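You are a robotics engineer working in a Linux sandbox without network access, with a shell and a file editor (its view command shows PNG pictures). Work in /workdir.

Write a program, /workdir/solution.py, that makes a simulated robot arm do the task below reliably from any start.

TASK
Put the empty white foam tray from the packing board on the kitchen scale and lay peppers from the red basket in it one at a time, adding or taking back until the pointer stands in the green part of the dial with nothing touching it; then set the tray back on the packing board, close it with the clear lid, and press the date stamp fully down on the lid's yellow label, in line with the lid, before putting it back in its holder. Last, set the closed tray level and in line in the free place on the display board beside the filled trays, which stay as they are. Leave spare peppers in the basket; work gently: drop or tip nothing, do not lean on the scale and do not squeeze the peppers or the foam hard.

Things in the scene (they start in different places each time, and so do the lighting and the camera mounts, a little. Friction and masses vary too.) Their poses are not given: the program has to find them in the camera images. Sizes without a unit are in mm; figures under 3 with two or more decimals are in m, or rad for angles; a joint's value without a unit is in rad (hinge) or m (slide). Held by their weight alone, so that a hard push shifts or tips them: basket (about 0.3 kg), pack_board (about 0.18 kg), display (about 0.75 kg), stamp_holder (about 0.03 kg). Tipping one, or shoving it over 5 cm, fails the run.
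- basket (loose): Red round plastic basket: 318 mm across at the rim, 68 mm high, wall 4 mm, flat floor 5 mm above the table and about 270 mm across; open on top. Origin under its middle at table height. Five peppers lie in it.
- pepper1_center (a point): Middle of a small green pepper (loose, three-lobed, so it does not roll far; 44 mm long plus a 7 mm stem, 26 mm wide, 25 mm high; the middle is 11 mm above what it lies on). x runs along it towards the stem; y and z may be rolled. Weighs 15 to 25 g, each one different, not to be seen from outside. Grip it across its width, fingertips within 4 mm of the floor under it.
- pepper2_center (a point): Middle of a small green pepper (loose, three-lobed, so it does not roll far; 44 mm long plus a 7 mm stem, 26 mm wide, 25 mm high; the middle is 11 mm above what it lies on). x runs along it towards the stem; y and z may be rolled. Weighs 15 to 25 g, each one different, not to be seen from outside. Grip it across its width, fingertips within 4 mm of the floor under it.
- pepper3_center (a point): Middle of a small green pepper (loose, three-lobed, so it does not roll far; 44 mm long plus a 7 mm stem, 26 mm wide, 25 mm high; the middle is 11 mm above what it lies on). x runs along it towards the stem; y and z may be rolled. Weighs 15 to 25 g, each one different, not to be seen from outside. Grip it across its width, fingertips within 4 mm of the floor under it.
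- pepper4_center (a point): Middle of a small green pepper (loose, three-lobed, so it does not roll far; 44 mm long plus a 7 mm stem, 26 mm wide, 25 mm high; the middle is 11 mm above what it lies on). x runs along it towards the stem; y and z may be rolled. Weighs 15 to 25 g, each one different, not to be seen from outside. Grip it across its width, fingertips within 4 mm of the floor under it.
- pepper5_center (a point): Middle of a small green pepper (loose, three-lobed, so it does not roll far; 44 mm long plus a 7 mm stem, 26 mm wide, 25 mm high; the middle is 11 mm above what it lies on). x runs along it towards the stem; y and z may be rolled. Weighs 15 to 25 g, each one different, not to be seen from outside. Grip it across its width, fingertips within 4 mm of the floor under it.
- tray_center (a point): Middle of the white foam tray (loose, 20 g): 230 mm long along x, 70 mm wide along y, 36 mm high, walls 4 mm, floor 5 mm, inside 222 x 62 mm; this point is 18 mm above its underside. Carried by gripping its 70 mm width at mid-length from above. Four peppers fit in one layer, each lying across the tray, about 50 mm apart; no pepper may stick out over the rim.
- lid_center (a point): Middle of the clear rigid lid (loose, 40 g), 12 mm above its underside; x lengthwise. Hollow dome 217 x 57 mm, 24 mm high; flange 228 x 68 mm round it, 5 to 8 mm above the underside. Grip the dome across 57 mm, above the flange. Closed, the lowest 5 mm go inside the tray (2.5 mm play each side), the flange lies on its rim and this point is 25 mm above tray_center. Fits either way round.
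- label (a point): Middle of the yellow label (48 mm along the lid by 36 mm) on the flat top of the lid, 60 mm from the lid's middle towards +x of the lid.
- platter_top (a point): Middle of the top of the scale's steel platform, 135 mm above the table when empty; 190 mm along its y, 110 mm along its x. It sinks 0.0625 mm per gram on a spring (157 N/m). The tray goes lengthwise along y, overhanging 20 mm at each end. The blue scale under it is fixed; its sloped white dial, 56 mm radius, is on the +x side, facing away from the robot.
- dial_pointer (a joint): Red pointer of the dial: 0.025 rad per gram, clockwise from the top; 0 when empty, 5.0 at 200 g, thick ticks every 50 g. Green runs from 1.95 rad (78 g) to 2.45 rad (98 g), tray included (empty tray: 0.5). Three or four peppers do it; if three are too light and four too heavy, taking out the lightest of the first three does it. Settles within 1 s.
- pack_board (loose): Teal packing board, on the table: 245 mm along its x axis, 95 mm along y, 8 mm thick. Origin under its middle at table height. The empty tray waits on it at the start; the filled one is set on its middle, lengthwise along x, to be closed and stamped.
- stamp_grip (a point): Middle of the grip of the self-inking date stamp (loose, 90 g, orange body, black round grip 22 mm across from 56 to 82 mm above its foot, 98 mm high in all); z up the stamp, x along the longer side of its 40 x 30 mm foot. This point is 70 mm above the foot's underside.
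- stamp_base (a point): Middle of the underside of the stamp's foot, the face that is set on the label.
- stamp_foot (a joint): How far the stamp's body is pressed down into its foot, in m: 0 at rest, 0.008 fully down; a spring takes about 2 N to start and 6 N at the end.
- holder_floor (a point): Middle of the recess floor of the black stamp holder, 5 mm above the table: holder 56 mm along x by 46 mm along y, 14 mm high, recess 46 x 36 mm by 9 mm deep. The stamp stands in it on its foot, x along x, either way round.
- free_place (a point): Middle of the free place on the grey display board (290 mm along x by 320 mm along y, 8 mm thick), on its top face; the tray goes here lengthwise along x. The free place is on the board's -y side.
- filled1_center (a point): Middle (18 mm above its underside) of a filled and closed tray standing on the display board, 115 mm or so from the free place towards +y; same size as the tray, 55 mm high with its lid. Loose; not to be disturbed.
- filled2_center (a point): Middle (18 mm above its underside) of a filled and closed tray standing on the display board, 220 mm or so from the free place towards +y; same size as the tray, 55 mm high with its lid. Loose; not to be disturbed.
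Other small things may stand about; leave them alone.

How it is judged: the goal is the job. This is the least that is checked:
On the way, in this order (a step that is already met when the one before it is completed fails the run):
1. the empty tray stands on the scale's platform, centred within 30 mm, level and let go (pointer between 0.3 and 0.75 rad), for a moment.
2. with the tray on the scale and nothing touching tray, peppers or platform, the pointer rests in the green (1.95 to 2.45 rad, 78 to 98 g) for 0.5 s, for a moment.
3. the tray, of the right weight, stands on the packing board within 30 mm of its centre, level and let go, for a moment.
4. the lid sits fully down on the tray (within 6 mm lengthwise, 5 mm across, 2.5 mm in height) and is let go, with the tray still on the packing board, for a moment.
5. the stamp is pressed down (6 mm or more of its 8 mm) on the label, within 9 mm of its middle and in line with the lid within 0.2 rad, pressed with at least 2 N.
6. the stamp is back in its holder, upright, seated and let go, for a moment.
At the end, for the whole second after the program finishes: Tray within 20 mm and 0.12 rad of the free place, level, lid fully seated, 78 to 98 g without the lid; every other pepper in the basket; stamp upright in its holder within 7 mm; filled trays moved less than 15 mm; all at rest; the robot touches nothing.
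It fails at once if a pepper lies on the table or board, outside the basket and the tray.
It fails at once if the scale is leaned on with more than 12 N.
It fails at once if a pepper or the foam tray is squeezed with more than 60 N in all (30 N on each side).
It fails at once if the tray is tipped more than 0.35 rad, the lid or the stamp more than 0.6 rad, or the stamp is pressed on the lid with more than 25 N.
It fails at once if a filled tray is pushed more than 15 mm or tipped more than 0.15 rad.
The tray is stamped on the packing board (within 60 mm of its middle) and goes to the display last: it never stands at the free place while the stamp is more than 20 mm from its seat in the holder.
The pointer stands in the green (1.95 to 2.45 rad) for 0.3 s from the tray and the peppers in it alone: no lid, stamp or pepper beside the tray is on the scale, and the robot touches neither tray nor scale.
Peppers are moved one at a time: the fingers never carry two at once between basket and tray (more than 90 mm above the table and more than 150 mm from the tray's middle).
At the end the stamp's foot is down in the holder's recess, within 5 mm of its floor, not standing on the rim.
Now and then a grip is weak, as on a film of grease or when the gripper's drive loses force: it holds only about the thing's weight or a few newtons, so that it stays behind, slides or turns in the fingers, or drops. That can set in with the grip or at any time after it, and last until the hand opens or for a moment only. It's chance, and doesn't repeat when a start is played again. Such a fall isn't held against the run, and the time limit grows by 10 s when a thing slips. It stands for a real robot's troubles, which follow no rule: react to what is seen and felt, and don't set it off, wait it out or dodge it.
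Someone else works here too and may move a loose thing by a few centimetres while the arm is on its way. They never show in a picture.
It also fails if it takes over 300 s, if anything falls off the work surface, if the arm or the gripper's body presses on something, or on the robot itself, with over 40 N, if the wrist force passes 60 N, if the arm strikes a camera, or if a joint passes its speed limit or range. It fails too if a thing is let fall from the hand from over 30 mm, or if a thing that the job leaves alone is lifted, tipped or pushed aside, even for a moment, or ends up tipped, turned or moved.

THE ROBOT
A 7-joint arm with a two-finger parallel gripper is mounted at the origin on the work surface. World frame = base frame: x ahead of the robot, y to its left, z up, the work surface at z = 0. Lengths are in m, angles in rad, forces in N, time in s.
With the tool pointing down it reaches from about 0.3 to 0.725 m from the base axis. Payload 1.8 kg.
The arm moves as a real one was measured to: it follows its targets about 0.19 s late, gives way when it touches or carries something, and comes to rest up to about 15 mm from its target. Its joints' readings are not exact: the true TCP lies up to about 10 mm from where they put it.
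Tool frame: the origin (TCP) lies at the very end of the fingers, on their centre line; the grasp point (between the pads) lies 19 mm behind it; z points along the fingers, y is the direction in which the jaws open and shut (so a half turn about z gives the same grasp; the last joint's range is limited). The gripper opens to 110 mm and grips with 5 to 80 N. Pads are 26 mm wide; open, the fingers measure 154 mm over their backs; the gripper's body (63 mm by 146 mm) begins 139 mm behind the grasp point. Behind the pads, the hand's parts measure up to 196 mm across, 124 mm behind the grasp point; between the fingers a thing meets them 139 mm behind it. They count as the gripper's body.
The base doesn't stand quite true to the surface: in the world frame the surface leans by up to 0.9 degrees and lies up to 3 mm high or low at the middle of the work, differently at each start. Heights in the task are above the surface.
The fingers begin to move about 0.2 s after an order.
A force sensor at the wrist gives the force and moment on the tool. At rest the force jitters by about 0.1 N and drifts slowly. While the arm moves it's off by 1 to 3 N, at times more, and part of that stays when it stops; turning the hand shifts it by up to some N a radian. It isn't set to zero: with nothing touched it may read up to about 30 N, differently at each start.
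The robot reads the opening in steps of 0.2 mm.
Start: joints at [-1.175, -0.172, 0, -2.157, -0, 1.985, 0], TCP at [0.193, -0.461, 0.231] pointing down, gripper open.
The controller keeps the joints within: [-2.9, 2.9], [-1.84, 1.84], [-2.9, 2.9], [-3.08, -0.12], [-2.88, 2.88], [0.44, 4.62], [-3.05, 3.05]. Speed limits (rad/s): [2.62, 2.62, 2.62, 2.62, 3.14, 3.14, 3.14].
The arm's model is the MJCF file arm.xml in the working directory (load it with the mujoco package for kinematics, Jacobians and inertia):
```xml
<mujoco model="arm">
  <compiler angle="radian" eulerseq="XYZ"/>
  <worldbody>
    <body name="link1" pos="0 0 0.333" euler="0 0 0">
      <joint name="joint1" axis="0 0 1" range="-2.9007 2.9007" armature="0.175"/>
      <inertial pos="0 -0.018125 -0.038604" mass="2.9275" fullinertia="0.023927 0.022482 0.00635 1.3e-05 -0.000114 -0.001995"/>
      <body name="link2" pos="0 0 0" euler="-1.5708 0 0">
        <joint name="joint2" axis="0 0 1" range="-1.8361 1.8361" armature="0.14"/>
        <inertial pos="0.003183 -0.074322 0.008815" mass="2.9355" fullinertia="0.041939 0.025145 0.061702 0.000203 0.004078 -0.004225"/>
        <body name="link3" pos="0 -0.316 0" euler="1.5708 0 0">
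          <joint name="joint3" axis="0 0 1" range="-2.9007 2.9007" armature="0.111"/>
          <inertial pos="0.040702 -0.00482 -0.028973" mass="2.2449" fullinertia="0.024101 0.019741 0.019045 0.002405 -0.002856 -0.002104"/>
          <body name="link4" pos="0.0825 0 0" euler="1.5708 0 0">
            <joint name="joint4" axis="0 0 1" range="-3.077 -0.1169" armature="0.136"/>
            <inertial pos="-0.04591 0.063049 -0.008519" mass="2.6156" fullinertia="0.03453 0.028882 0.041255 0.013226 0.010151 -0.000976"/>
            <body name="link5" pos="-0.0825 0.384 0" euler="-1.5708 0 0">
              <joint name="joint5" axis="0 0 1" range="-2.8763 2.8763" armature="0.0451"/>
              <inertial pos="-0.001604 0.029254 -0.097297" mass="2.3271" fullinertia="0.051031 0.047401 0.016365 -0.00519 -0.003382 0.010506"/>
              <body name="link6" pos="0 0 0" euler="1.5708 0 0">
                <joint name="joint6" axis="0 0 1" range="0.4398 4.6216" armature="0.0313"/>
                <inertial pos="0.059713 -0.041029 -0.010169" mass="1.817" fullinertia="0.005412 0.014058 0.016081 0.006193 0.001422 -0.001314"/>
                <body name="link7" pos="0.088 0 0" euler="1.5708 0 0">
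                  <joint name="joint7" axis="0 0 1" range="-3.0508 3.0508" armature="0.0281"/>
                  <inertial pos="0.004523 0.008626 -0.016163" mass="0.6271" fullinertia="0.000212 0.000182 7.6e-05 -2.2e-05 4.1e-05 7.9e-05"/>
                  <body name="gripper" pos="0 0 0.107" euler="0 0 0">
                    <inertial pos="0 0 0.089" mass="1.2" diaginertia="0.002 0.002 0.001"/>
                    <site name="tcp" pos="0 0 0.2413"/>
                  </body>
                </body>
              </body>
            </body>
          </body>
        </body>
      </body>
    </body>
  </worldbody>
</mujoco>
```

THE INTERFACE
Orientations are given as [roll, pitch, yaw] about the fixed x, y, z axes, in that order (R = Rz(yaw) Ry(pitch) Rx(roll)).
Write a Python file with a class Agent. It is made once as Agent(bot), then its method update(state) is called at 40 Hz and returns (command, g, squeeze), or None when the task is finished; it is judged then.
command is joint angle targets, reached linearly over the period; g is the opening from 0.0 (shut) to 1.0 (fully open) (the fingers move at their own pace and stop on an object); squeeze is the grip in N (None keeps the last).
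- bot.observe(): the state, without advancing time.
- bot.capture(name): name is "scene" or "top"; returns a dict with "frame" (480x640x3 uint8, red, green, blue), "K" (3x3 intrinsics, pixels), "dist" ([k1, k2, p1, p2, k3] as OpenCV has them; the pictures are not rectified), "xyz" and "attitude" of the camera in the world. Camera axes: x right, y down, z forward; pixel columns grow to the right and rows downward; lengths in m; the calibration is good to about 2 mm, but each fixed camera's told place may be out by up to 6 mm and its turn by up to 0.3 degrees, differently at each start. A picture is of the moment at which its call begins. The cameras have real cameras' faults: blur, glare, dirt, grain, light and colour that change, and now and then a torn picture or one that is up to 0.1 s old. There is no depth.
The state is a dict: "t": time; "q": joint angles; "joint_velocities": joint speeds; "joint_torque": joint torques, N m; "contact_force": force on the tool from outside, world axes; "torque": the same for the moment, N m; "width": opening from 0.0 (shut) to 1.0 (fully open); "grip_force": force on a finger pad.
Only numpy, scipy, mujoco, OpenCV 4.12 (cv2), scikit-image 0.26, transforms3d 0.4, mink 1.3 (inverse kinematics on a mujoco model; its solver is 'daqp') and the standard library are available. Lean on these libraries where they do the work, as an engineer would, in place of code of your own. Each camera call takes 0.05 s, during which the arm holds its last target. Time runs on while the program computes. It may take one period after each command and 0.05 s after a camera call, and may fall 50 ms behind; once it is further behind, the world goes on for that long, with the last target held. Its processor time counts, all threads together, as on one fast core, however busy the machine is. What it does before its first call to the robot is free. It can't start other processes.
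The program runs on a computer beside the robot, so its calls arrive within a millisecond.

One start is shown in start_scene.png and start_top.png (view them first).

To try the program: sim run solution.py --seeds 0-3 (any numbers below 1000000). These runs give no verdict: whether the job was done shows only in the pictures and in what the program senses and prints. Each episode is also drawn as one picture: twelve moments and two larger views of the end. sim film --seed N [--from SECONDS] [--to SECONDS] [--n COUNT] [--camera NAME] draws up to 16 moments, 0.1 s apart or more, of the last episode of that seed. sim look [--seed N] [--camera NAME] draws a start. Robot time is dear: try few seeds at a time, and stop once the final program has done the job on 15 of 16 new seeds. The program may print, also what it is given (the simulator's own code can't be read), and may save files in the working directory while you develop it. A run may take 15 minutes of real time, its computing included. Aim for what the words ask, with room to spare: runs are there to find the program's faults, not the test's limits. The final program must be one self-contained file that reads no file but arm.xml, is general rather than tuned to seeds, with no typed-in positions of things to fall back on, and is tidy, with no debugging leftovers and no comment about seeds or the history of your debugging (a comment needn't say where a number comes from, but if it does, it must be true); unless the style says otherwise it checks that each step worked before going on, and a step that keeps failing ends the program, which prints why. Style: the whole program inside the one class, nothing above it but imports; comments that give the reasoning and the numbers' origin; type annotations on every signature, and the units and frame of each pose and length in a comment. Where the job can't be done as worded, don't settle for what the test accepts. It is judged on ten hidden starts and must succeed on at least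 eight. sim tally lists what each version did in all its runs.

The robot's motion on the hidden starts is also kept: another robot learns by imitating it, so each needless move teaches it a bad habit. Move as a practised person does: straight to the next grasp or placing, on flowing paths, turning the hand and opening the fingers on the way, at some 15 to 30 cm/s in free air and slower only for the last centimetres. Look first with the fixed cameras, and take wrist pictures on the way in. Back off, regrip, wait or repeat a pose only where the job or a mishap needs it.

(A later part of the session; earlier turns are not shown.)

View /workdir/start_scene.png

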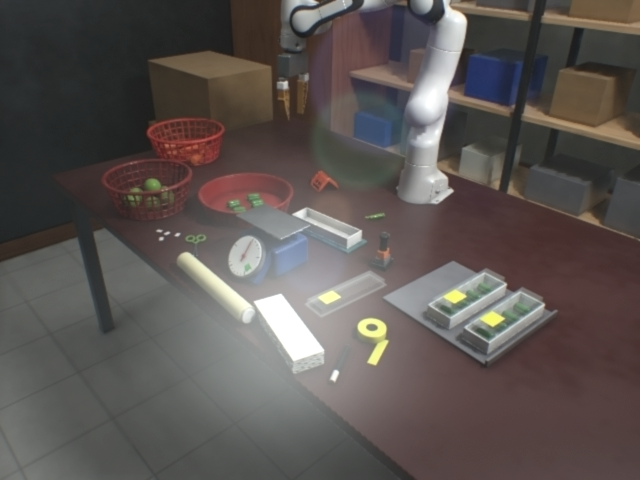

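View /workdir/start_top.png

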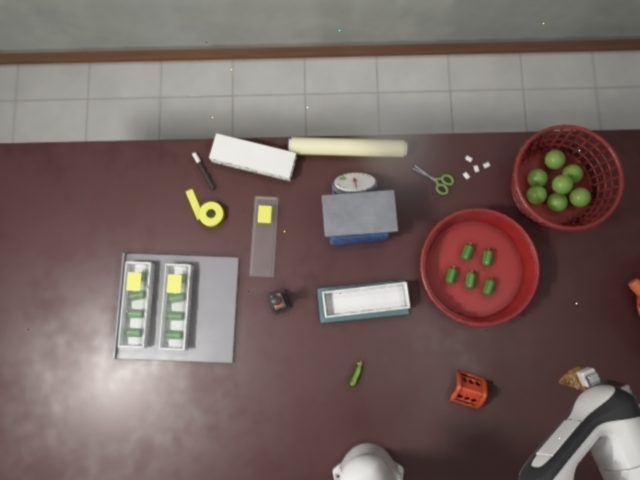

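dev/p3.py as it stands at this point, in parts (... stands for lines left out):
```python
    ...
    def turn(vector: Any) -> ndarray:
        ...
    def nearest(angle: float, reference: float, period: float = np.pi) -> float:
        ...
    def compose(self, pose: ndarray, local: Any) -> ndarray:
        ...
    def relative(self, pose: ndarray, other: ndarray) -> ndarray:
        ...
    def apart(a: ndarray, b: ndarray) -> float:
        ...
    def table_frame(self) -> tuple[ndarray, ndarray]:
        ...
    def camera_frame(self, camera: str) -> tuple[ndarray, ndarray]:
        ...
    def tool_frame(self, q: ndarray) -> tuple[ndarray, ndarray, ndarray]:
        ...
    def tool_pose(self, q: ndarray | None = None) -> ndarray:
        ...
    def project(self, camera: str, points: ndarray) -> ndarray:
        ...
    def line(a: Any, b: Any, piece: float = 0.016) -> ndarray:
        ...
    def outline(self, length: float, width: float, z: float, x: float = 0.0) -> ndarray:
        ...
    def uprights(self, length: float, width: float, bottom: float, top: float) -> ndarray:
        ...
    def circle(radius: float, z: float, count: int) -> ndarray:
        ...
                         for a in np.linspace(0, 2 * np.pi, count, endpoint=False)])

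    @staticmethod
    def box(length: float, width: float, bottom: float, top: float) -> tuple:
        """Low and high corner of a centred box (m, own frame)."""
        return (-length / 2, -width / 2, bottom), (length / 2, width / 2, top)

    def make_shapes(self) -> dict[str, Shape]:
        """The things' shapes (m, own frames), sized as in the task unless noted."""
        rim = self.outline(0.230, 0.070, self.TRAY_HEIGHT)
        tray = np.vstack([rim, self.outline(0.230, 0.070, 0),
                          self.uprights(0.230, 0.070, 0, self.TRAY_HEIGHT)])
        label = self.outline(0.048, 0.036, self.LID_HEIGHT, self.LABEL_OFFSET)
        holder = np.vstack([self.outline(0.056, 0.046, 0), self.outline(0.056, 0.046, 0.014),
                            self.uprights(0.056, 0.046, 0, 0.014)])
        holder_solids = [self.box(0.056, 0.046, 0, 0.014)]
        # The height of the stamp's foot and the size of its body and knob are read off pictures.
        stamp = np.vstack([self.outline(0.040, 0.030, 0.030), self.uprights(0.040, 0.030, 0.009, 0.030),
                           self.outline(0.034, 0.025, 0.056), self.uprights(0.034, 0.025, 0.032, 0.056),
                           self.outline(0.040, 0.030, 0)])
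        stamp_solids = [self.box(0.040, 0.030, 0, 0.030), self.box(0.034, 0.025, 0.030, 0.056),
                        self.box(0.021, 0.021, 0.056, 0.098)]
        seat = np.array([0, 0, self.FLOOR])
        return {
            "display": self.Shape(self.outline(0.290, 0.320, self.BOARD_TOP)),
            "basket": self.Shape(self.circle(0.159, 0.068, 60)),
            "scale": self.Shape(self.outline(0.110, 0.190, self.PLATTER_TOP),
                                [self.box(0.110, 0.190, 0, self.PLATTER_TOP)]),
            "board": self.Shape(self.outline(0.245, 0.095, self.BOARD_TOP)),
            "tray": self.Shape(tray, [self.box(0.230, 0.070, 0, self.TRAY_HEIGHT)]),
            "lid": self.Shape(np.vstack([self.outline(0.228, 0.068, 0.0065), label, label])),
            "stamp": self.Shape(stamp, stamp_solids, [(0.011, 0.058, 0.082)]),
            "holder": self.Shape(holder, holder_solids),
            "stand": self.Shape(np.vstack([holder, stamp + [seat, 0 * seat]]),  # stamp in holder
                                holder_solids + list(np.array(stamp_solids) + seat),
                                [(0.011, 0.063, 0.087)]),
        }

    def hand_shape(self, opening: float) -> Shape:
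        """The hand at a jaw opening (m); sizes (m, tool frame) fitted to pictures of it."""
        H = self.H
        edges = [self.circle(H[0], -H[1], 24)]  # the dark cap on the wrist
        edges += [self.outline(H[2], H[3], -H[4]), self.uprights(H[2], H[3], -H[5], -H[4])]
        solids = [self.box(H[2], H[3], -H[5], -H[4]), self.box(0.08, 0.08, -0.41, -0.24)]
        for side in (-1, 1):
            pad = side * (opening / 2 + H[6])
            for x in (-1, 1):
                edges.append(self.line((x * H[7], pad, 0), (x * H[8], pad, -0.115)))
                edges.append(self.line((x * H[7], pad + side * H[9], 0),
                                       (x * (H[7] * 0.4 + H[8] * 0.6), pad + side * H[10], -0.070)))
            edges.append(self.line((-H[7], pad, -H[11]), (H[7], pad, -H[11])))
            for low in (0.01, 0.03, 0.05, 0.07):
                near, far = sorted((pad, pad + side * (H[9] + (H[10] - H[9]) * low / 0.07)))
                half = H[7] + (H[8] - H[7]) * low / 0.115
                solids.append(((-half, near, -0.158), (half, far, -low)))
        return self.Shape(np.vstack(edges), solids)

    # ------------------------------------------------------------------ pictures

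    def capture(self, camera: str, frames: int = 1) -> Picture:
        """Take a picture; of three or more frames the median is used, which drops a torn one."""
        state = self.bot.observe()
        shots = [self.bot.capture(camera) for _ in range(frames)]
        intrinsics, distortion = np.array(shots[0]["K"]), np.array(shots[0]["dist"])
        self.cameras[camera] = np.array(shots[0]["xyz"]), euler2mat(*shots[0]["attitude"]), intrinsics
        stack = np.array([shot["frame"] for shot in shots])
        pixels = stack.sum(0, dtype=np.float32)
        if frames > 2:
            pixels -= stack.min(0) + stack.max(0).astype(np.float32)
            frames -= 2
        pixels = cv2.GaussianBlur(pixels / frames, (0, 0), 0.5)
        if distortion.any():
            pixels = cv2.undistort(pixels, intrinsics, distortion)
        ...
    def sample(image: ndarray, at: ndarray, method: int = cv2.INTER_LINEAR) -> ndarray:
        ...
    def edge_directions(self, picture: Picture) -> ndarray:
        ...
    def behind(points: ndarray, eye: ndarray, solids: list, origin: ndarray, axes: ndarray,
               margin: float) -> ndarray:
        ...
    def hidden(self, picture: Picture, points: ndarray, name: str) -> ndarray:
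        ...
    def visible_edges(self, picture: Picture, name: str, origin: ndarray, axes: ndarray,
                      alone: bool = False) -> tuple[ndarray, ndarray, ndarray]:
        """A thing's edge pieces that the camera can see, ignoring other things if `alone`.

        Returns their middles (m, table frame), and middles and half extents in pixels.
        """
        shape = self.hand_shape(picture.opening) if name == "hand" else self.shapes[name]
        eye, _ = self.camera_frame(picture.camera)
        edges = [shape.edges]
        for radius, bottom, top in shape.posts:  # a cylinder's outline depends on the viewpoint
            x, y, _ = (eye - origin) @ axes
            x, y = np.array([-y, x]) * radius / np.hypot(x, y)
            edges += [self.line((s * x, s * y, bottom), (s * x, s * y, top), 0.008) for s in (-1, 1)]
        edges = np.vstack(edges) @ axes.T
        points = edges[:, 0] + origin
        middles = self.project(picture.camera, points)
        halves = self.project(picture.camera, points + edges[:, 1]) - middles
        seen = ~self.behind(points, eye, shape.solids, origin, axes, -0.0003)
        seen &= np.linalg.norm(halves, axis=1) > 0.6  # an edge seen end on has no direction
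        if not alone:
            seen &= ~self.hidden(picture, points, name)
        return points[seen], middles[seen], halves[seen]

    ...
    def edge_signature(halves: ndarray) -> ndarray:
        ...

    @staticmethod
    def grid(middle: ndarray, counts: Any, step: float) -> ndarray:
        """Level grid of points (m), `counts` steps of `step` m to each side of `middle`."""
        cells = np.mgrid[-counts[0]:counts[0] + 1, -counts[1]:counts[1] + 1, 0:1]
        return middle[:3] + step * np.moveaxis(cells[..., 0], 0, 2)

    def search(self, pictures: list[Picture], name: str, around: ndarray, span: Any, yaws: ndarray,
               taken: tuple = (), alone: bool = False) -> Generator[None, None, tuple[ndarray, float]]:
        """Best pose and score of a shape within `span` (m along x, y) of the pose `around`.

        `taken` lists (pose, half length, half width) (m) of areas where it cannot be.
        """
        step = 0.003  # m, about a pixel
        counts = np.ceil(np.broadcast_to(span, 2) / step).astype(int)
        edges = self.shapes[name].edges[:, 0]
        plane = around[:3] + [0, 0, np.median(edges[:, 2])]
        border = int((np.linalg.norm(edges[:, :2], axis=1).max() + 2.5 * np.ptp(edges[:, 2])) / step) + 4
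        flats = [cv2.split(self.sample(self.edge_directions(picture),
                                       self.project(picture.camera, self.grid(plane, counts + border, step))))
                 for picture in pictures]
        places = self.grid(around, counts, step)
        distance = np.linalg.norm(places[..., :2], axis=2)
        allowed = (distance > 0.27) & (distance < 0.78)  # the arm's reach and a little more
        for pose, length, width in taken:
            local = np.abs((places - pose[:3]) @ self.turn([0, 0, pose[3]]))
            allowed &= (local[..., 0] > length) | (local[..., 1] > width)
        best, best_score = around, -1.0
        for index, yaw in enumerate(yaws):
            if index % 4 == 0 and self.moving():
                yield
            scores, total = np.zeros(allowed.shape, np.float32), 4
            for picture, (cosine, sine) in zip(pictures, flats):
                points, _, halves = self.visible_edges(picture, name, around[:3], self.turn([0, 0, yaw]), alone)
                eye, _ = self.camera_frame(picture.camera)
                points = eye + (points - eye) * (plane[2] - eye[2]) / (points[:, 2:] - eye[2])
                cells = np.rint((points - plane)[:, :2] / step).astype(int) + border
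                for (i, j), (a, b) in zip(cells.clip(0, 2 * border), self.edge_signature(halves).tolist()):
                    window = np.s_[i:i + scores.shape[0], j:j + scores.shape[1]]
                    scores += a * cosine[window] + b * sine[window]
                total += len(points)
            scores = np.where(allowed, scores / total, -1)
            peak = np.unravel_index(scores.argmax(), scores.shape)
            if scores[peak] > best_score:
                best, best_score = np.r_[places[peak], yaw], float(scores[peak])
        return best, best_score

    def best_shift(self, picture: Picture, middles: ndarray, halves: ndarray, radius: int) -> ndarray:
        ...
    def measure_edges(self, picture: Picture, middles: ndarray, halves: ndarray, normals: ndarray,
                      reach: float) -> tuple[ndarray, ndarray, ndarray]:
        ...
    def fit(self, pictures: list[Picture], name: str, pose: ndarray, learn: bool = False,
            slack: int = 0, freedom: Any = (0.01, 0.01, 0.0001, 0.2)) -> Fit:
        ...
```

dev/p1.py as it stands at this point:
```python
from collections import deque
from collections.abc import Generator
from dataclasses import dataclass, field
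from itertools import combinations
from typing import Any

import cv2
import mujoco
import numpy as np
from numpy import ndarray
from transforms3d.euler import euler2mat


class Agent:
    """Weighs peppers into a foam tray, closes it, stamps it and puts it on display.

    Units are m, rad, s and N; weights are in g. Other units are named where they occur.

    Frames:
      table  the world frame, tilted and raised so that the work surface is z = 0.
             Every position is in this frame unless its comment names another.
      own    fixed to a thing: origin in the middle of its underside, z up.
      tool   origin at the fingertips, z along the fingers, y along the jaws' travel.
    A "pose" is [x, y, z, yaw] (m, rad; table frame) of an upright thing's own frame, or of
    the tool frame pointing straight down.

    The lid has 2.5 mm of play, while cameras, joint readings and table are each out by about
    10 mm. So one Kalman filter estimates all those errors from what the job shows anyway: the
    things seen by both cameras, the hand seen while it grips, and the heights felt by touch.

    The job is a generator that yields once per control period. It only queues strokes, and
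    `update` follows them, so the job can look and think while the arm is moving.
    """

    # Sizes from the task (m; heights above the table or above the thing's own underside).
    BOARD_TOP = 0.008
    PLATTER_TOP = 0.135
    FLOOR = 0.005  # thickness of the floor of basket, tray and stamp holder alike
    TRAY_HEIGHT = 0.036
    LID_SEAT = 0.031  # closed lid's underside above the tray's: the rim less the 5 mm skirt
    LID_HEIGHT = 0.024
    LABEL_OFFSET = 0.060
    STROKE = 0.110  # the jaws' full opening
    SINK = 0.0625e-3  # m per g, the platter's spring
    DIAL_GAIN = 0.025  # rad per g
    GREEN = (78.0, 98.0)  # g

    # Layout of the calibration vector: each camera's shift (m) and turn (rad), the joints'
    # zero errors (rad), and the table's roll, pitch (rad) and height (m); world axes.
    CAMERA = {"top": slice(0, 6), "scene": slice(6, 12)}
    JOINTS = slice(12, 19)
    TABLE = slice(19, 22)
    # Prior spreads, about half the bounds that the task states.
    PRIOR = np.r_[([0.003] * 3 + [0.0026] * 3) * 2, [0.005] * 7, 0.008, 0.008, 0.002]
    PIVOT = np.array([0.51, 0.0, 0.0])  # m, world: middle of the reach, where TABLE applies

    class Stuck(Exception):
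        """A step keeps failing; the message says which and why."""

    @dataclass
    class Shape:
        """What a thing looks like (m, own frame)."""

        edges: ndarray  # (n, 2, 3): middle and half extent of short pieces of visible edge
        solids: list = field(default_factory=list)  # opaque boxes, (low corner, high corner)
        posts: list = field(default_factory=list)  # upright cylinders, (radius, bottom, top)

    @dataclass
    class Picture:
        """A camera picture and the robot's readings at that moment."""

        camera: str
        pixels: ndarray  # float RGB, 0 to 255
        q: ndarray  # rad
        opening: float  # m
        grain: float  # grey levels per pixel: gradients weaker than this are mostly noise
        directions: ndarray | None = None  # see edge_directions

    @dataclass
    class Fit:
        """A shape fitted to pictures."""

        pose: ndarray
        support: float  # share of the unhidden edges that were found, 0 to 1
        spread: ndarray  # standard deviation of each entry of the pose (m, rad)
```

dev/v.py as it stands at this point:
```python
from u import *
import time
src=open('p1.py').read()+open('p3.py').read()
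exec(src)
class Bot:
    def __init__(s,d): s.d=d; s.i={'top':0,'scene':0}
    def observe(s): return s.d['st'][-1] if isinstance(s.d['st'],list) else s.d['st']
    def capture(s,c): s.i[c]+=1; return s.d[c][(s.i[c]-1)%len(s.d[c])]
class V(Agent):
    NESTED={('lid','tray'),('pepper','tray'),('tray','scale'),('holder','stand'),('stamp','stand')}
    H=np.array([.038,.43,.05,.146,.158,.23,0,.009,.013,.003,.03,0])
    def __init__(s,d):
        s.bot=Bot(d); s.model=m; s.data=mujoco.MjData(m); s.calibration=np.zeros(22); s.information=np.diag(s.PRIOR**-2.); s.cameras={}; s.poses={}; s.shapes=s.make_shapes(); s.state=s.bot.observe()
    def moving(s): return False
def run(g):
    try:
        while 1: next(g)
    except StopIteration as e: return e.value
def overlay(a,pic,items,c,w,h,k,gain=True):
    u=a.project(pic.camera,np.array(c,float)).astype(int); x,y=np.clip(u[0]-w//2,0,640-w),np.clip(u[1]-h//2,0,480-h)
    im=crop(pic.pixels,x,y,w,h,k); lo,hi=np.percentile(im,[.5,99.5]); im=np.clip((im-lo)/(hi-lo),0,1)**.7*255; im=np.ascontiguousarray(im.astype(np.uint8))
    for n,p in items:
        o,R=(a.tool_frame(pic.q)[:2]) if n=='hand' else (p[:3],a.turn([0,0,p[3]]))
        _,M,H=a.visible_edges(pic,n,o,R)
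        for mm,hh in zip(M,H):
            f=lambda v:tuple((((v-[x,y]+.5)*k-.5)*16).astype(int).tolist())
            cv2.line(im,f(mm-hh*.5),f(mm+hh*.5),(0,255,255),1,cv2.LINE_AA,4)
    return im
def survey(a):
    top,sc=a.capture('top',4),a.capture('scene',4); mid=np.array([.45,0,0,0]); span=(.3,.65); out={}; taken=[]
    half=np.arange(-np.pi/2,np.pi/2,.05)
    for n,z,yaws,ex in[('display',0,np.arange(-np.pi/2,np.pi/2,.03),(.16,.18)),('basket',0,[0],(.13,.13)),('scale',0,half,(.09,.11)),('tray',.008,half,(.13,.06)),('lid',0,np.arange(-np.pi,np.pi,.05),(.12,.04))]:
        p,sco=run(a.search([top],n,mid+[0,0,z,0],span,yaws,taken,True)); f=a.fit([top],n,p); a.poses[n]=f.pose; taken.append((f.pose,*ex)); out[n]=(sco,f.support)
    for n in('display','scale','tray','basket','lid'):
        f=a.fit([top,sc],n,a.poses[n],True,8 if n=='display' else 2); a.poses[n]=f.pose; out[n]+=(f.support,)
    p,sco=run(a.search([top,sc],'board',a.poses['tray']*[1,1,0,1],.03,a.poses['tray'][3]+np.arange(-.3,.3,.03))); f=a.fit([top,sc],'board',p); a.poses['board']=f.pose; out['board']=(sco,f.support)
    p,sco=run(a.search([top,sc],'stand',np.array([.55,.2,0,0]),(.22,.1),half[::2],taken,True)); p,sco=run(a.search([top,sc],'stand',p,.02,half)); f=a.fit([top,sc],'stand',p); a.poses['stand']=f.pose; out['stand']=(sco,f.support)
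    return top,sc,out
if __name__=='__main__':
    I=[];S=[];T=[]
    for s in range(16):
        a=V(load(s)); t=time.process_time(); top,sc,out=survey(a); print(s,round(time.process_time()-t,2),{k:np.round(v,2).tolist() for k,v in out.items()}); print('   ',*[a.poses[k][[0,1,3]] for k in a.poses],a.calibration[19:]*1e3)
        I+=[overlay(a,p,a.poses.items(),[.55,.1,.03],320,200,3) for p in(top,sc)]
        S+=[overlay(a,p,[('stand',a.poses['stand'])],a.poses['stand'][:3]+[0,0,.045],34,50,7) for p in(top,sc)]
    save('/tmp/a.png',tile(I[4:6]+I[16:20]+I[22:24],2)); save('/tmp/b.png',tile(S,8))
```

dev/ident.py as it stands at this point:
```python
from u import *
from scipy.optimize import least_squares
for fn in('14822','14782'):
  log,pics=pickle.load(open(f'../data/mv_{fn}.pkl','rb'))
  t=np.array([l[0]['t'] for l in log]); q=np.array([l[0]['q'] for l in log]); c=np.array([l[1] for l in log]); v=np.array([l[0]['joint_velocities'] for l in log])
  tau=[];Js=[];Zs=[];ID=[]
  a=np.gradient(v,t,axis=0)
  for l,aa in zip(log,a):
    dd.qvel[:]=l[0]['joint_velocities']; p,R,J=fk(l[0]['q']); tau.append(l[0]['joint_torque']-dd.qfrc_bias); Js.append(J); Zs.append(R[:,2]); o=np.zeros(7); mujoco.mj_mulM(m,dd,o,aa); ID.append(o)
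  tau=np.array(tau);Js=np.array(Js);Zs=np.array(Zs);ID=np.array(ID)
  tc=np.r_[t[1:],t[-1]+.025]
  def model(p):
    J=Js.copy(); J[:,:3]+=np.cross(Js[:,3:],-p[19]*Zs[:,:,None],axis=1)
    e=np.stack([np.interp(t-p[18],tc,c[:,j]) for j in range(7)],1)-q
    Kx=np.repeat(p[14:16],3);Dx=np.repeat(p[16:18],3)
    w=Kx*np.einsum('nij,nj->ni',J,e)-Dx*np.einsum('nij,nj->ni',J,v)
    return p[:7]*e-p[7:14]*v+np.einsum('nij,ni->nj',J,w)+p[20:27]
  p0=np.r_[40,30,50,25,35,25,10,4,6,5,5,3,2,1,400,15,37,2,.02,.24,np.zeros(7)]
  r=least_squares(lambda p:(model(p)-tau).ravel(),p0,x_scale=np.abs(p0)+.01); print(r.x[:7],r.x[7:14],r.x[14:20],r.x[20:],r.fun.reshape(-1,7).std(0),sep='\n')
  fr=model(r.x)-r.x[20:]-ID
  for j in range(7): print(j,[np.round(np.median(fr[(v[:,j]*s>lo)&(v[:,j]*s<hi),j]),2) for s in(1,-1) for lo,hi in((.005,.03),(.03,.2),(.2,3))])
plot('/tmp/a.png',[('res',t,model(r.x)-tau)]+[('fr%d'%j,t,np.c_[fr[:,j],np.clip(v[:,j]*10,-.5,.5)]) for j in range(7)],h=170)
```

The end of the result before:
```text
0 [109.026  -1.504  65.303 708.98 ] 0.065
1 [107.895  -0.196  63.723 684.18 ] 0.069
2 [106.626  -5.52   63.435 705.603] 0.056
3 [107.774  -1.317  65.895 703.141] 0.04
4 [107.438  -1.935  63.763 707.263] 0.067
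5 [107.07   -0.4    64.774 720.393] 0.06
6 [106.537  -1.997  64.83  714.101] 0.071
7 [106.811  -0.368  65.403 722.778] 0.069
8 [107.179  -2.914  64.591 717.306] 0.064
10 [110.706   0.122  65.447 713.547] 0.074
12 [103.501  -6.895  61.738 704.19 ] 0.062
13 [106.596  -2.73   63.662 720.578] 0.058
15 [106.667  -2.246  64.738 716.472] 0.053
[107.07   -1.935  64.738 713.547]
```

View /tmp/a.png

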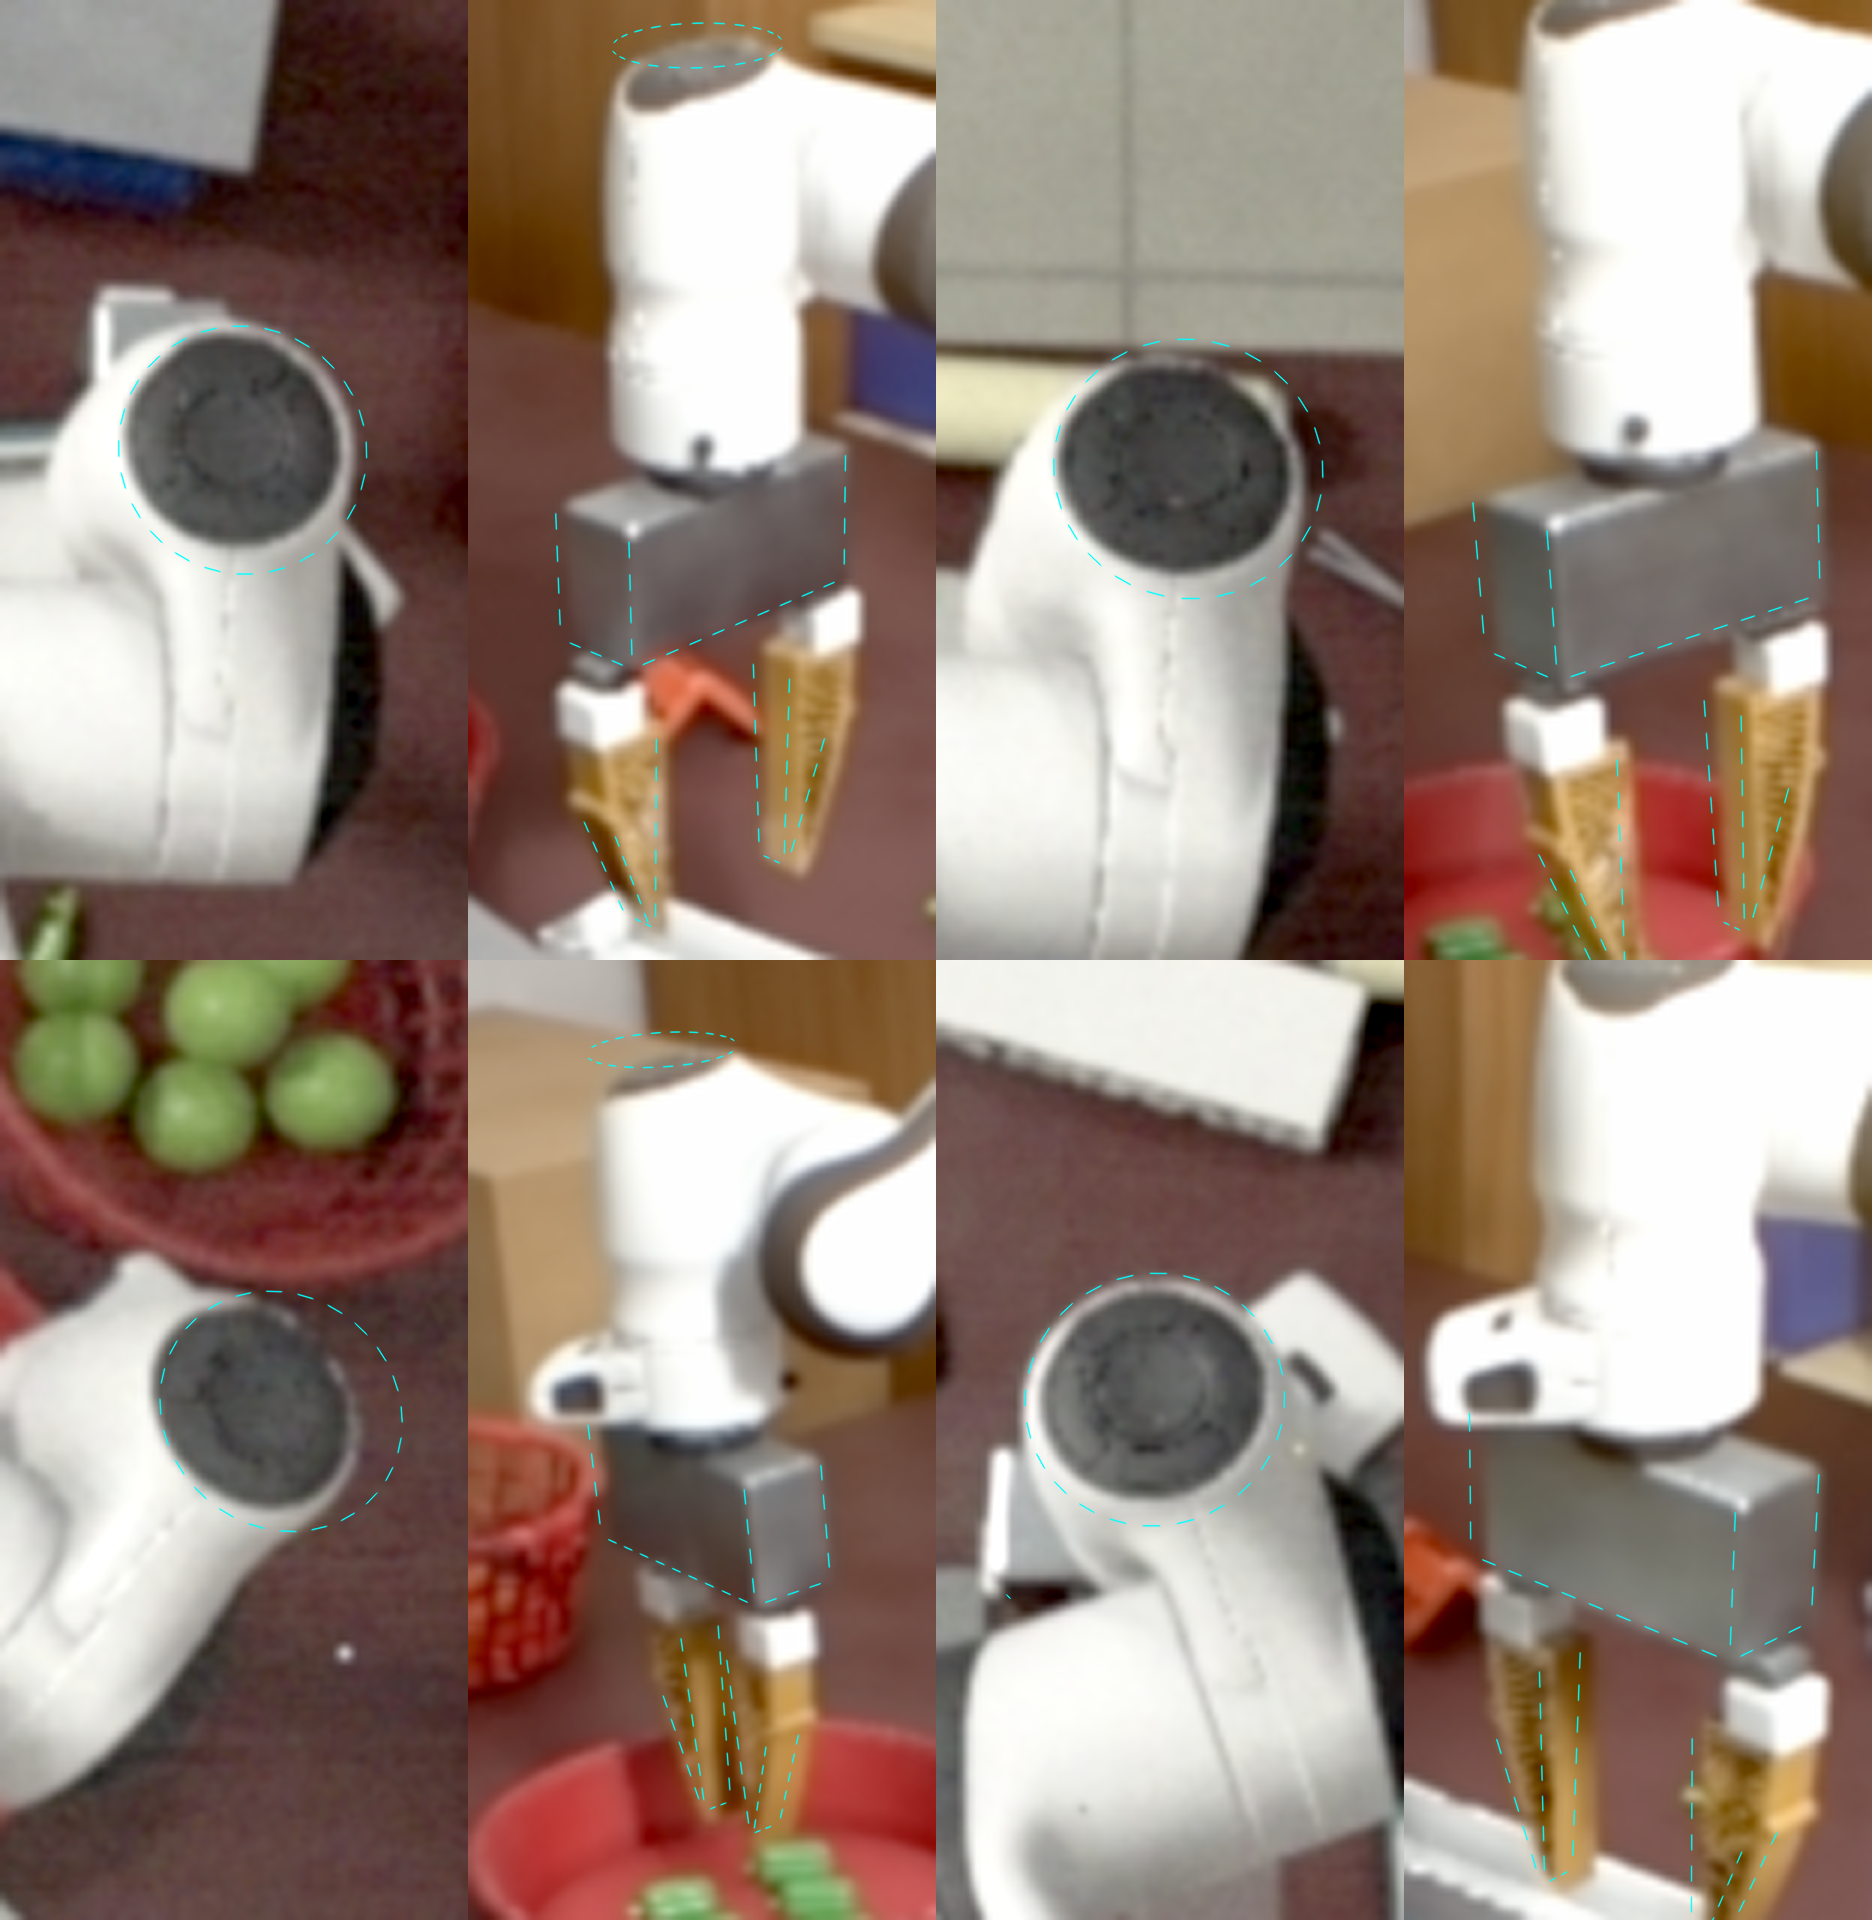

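```bash
cd /workdir/dev; export OMP_NUM_THREADS=1; python - <<'E'
s=open('p3.py').read()
a=s.index('    def make_shapes'); b=s.index('    # ------------------------------------------------------------------ pictures')
s=s[:a]+'''    def make_shapes(self) -> dict[str, Shape]:
        """The things' shapes (m, own frames), sized as in the task unless noted."""
        label = self.outline(0.048, 0.036, self.LID_HEIGHT, self.LABEL_OFFSET)
        # The height of the stamp's foot and the sizes of its body and knob are fitted to pictures.
        foot, body = (0.040, 0.030, 0, 0.0265), (0.036, 0.025, 0.0265, 0.050)
        posts = [(0.011, 0.050, 0.085), (0.0135, 0.085, 0.095)]
        holder, seated = (0.056, 0.046, 0, 0.014), np.array([0, 0, self.FLOOR, self.FLOOR])
        return {
            "display": self.Shape(self.outline(0.290, 0.320, self.BOARD_TOP)),
            "basket": self.Shape(self.circle(0.159, 0.068, 60)),
            "scale": self.Shape(self.outline(0.110, 0.190, self.PLATTER_TOP),
                                [self.box(0.110, 0.190, 0, self.PLATTER_TOP)]),
            "board": self.Shape(self.outline(0.245, 0.095, self.BOARD_TOP)),
            "tray": self.stack([(0.230, 0.070, 0, self.TRAY_HEIGHT)], []),
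            # The label counts twice: its edges are far sharper than those of clear plastic.
            "lid": self.Shape(np.vstack([self.outline(0.228, 0.068, 0.0065), label, label]),
                              [self.box(0.217, 0.057, 0, self.LID_HEIGHT)],
                              [self.outline(0.217, 0.057, self.LID_HEIGHT)]),
            "stamp": self.stack([foot, body], posts),
            "holder": self.stack([holder], []),
            # The stamp standing in its holder.
            "stand": self.stack([holder, foot + seated + [0, 0, 0.009, 0], body + seated],
                                list(posts + seated[1:])),
        }

    def stack(self, blocks: list, posts: list) -> Shape:
        """Shape of centred blocks (length, width, bottom, top; m), lowest first, under posts."""
        sides = [self.uprights(*block) for block in blocks] + [self.outline(*blocks[0][:3])]
        return self.Shape(np.vstack([self.outline(x, y, top) for x, y, _, top in blocks]),
                          [self.box(*block) for block in blocks], sides, posts)

    def hand_shape(self, picture: Picture) -> Shape:
        """The hand as it was in a picture; sizes (m, tool frame) are fitted to pictures of it."""
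        H = self.H
        if picture.camera == "top":
            # From above only the wrist's dark, slanting cap shows; joint 7 does not turn it.
            cap = self.circle(1, 0, 24) @ np.array([[H[0], 0, H[12]], [0, H[13], 0], [0, 0, 0]])
            cap[:, 0] += [H[14], H[20], -H[1]]
            return self.Shape(cap @ self.turn([0, 0, picture.q[6]]))
        body = H[2], H[3], -H[5], -H[4]
        edges = [self.outline(*body[:2], body[3]), self.uprights(*body)]
        solids = [self.box(*body)]
        mount = H[15], H[16], -H[17], -H[18]  # the white block at the root of each finger
        for side in (-1, 1):
            pad = side * (picture.opening / 2 + H[6])
            place = np.array([0, pad + side * H[19], 0])
            block = [self.outline(*mount[:3]), self.outline(*mount[:2], mount[3]), self.uprights(*mount)]
            edges.append(np.vstack(block) + [place, 0 * place])
            solids.append(self.box(*mount) + place)
            edges.append(self.line((-H[7], pad, -H[11]), (H[7], pad, -H[11])))
            for x in (-1, 1):  # the pad's long edges, and those of the finger's slanting back
                edges.append(self.line((x * H[7], pad, 0), (x * H[8], pad, -0.115)))
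                edges.append(self.line((x * H[7], pad + side * H[9], 0),
                                       (x * (H[7] * 0.4 + H[8] * 0.6), pad + side * H[10], -0.070)))
            for low in (0.001, 0.015, 0.03, 0.05, 0.07):  # the wedge, as steps
                near, far = sorted((pad, pad + side * (H[9] + (H[10] - H[9]) * low / 0.07)))
                half = H[7] + (H[8] - H[7]) * low / 0.115
                solids.append(((-half, near, -0.12), (half, far, -low)))
        return self.Shape(np.vstack(edges), solids)

'''+s[b:]
s=s.replace('self.hand_shape(picture.opening)','self.hand_shape(picture)').replace('        edges = [shape.edges]\n','        edges = [shape.edges] + (shape.sides if picture.camera == "scene" else [])\n')
s=s.replace('''    def search(self''','''    def search(self''')
open('p3.py','w').write(s)
s=open('p1.py').read()
s=s.replace('''        posts: list''','''        sides: list = field(default_factory=list)  # more edges, which only show from the side
        posts: list''')
open('p1.py','w').write(s)
s=open('v.py').read()
s=s.replace("H=np.array([.038,.43,.05,.146,.158,.23,0,.009,.013,.003,.03,0])","H=np.array([.032,.42,.05,.146,.158,.23,0,.009,.013,.003,.03,0,.008,.034,.003,.033,.027,.143,.122,.029,0])")
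s=s.replace("('tray',.008,half,(.13,.06)),('lid',0,np.arange(-np.pi,np.pi,.05),(.12,.04))","('lid',0,np.arange(-np.pi,np.pi,.05),(.12,.04)),('tray',.008,half,(.13,.06))")
open('v.py','w').write(s)
E
cat > hb.py <<'E'
from v import *
def bundle(sets,H,its=6,extra=None):
    H0=H.copy(); nH=len(H)
    for it in range(its):
        N=np.diag(np.ones(nH)/.004**2); g=N@(H0-H); keep=[]; allr=[]
        for a,cal0,info,pics in sets:
            a.H=H; A=np.zeros((22+nH,)*2); b=np.zeros(22+nH); A[:22,:22]=info; b[:22]=info@(cal0-a.calibration); sh=[]
            for pic in pics:
                o,R,J=a.tool_frame(pic.q); P,M,Hh=a.visible_edges(pic,'hand',o,R)
                if len(P)<8 or M.min()<6: continue
                n=Hh[:,::-1]*[-1,1]/np.linalg.norm(Hh,axis=1,keepdims=True); s=a.best_shift(pic,M,Hh,9) if it==0 else np.zeros(2)
                off,tr,br=a.measure_edges(pic,M+s,Hh,n,2 if it<2 else 1); w=tr/(1+(off/(2 if it<2 else .7))**2)/.09; off=off+n@s
                G=((a.project(pic.camera,P[:,None]+1e-4*np.eye(3))-M[:,None])*n[:,None]).sum(2)/1e-4
                E0=a.hand_shape(pic).edges[:,0]; idx=np.linalg.norm((E0@R.T+o)[None]-P[:,None],axis=2).argmin(1)
                row=np.zeros((len(P),22+nH)); eye,_=a.camera_frame(pic.camera); row[:,a.CAMERA[pic.camera]]=-np.c_[G,np.cross(P-eye,G)]; row[:,a.JOINTS]=np.c_[G,np.cross(P-o,G)]@J
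                for k in range(nH):
                    a.H=H+np.eye(nH)[k]*1e-8; row[:,22+k]=(((a.hand_shape(pic).edges[:,0]-E0)[idx]@R.T)*G).sum(1)/1e-8
                a.H=H; U=np.c_[n,br]; Ui=np.linalg.inv(U.T*w@U+np.diag(np.array([.15,.15,.4])**-2.)); W=np.diag(w)-(U.T*w).T@Ui@(U.T*w)
                A+=row.T@W@row; b+=row.T@W@off; sh.append(np.r_[pic.camera=='top',np.linalg.solve(U.T*w@U+np.eye(3)*1e-3,U.T*w@off),w.mean()*.09])
            Ai=np.linalg.inv(A[:22,:22]); N+=A[22:,22:]-A[22:,:22]@Ai@A[:22,22:]; g+=b[22:]-A[22:,:22]@Ai@b[:22]; keep.append((a,Ai,A,b)); allr.append(np.array(sh))
        d=np.linalg.solve(N,g); H=H+d
        for a,Ai,A,b in keep: a.calibration=a.calibration+Ai@(b[:22]-A[:22,22:]@d); a.H=H
    print('H',np.round(H,4).tolist(),'\nsd',np.sqrt(np.linalg.inv(N).diagonal())*1e3)
    for (a,*_),r in zip(keep,allr): print(np.round(a.calibration*1e3,1),'\n  top',r[r[:,0]==1,1:].mean(0),r[r[:,0]==1,1:3].std(0),'scene',r[r[:,0]==0,1:].mean(0),r[r[:,0]==0,1:3].std(0))
    return H,allr
if __name__=='__main__':
    sets=[]
    for s,fn in((2,'14822'),(3,'14782')):
        log,pics=pickle.load(open(f'../data/mv_{fn}.pkl','rb')); a=V(load(s)); survey(a); L=[]
        for p in pics: a.bot=Bot(p); L+=[a.capture('top',3),a.capture('scene',3)]
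        sets.append((a,a.calibration.copy(),a.information.copy(),L))
    H,r=bundle(sets,V.H,8); print(r[0]); I=[]
    for i in(1,3,5,8):
        t,s=L[2*i:2*i+2]; p=a.tool_pose(t.q)[:3]
        I+=[overlay(a,t,[('hand',0)],p+[0,0,.4],78,110,6),overlay(a,s,[('hand',0)],p+[0,0,.12],78,110,6)]
    save('/tmp/a.png',tile(I,4))
E
python hb.py
```

View /tmp/a.png

```text
Traceback (most recent call last):
  File "/workdir/dev/hb.py", line 32, in <module>
    H,r=bundle(sets,V.H,8); print(r[0]); I=[]
        ~~~~~~^^^^^^^^^^^^
  File "/workdir/dev/hb.py", line 17, in bundle
    a.H=H+np.eye(nH)[k]*1e-8; row[:,22+k]=(((a.hand_shape(pic).edges[:,0]-E0)[idx]@R.T)*G).sum(1)/1e-8
                                             ~~~~~~~~~~~~~~~~~~~~~~~~~~~~^~~
ValueError: operands could not be broadcast together with shapes (144,3) (140,3)
```

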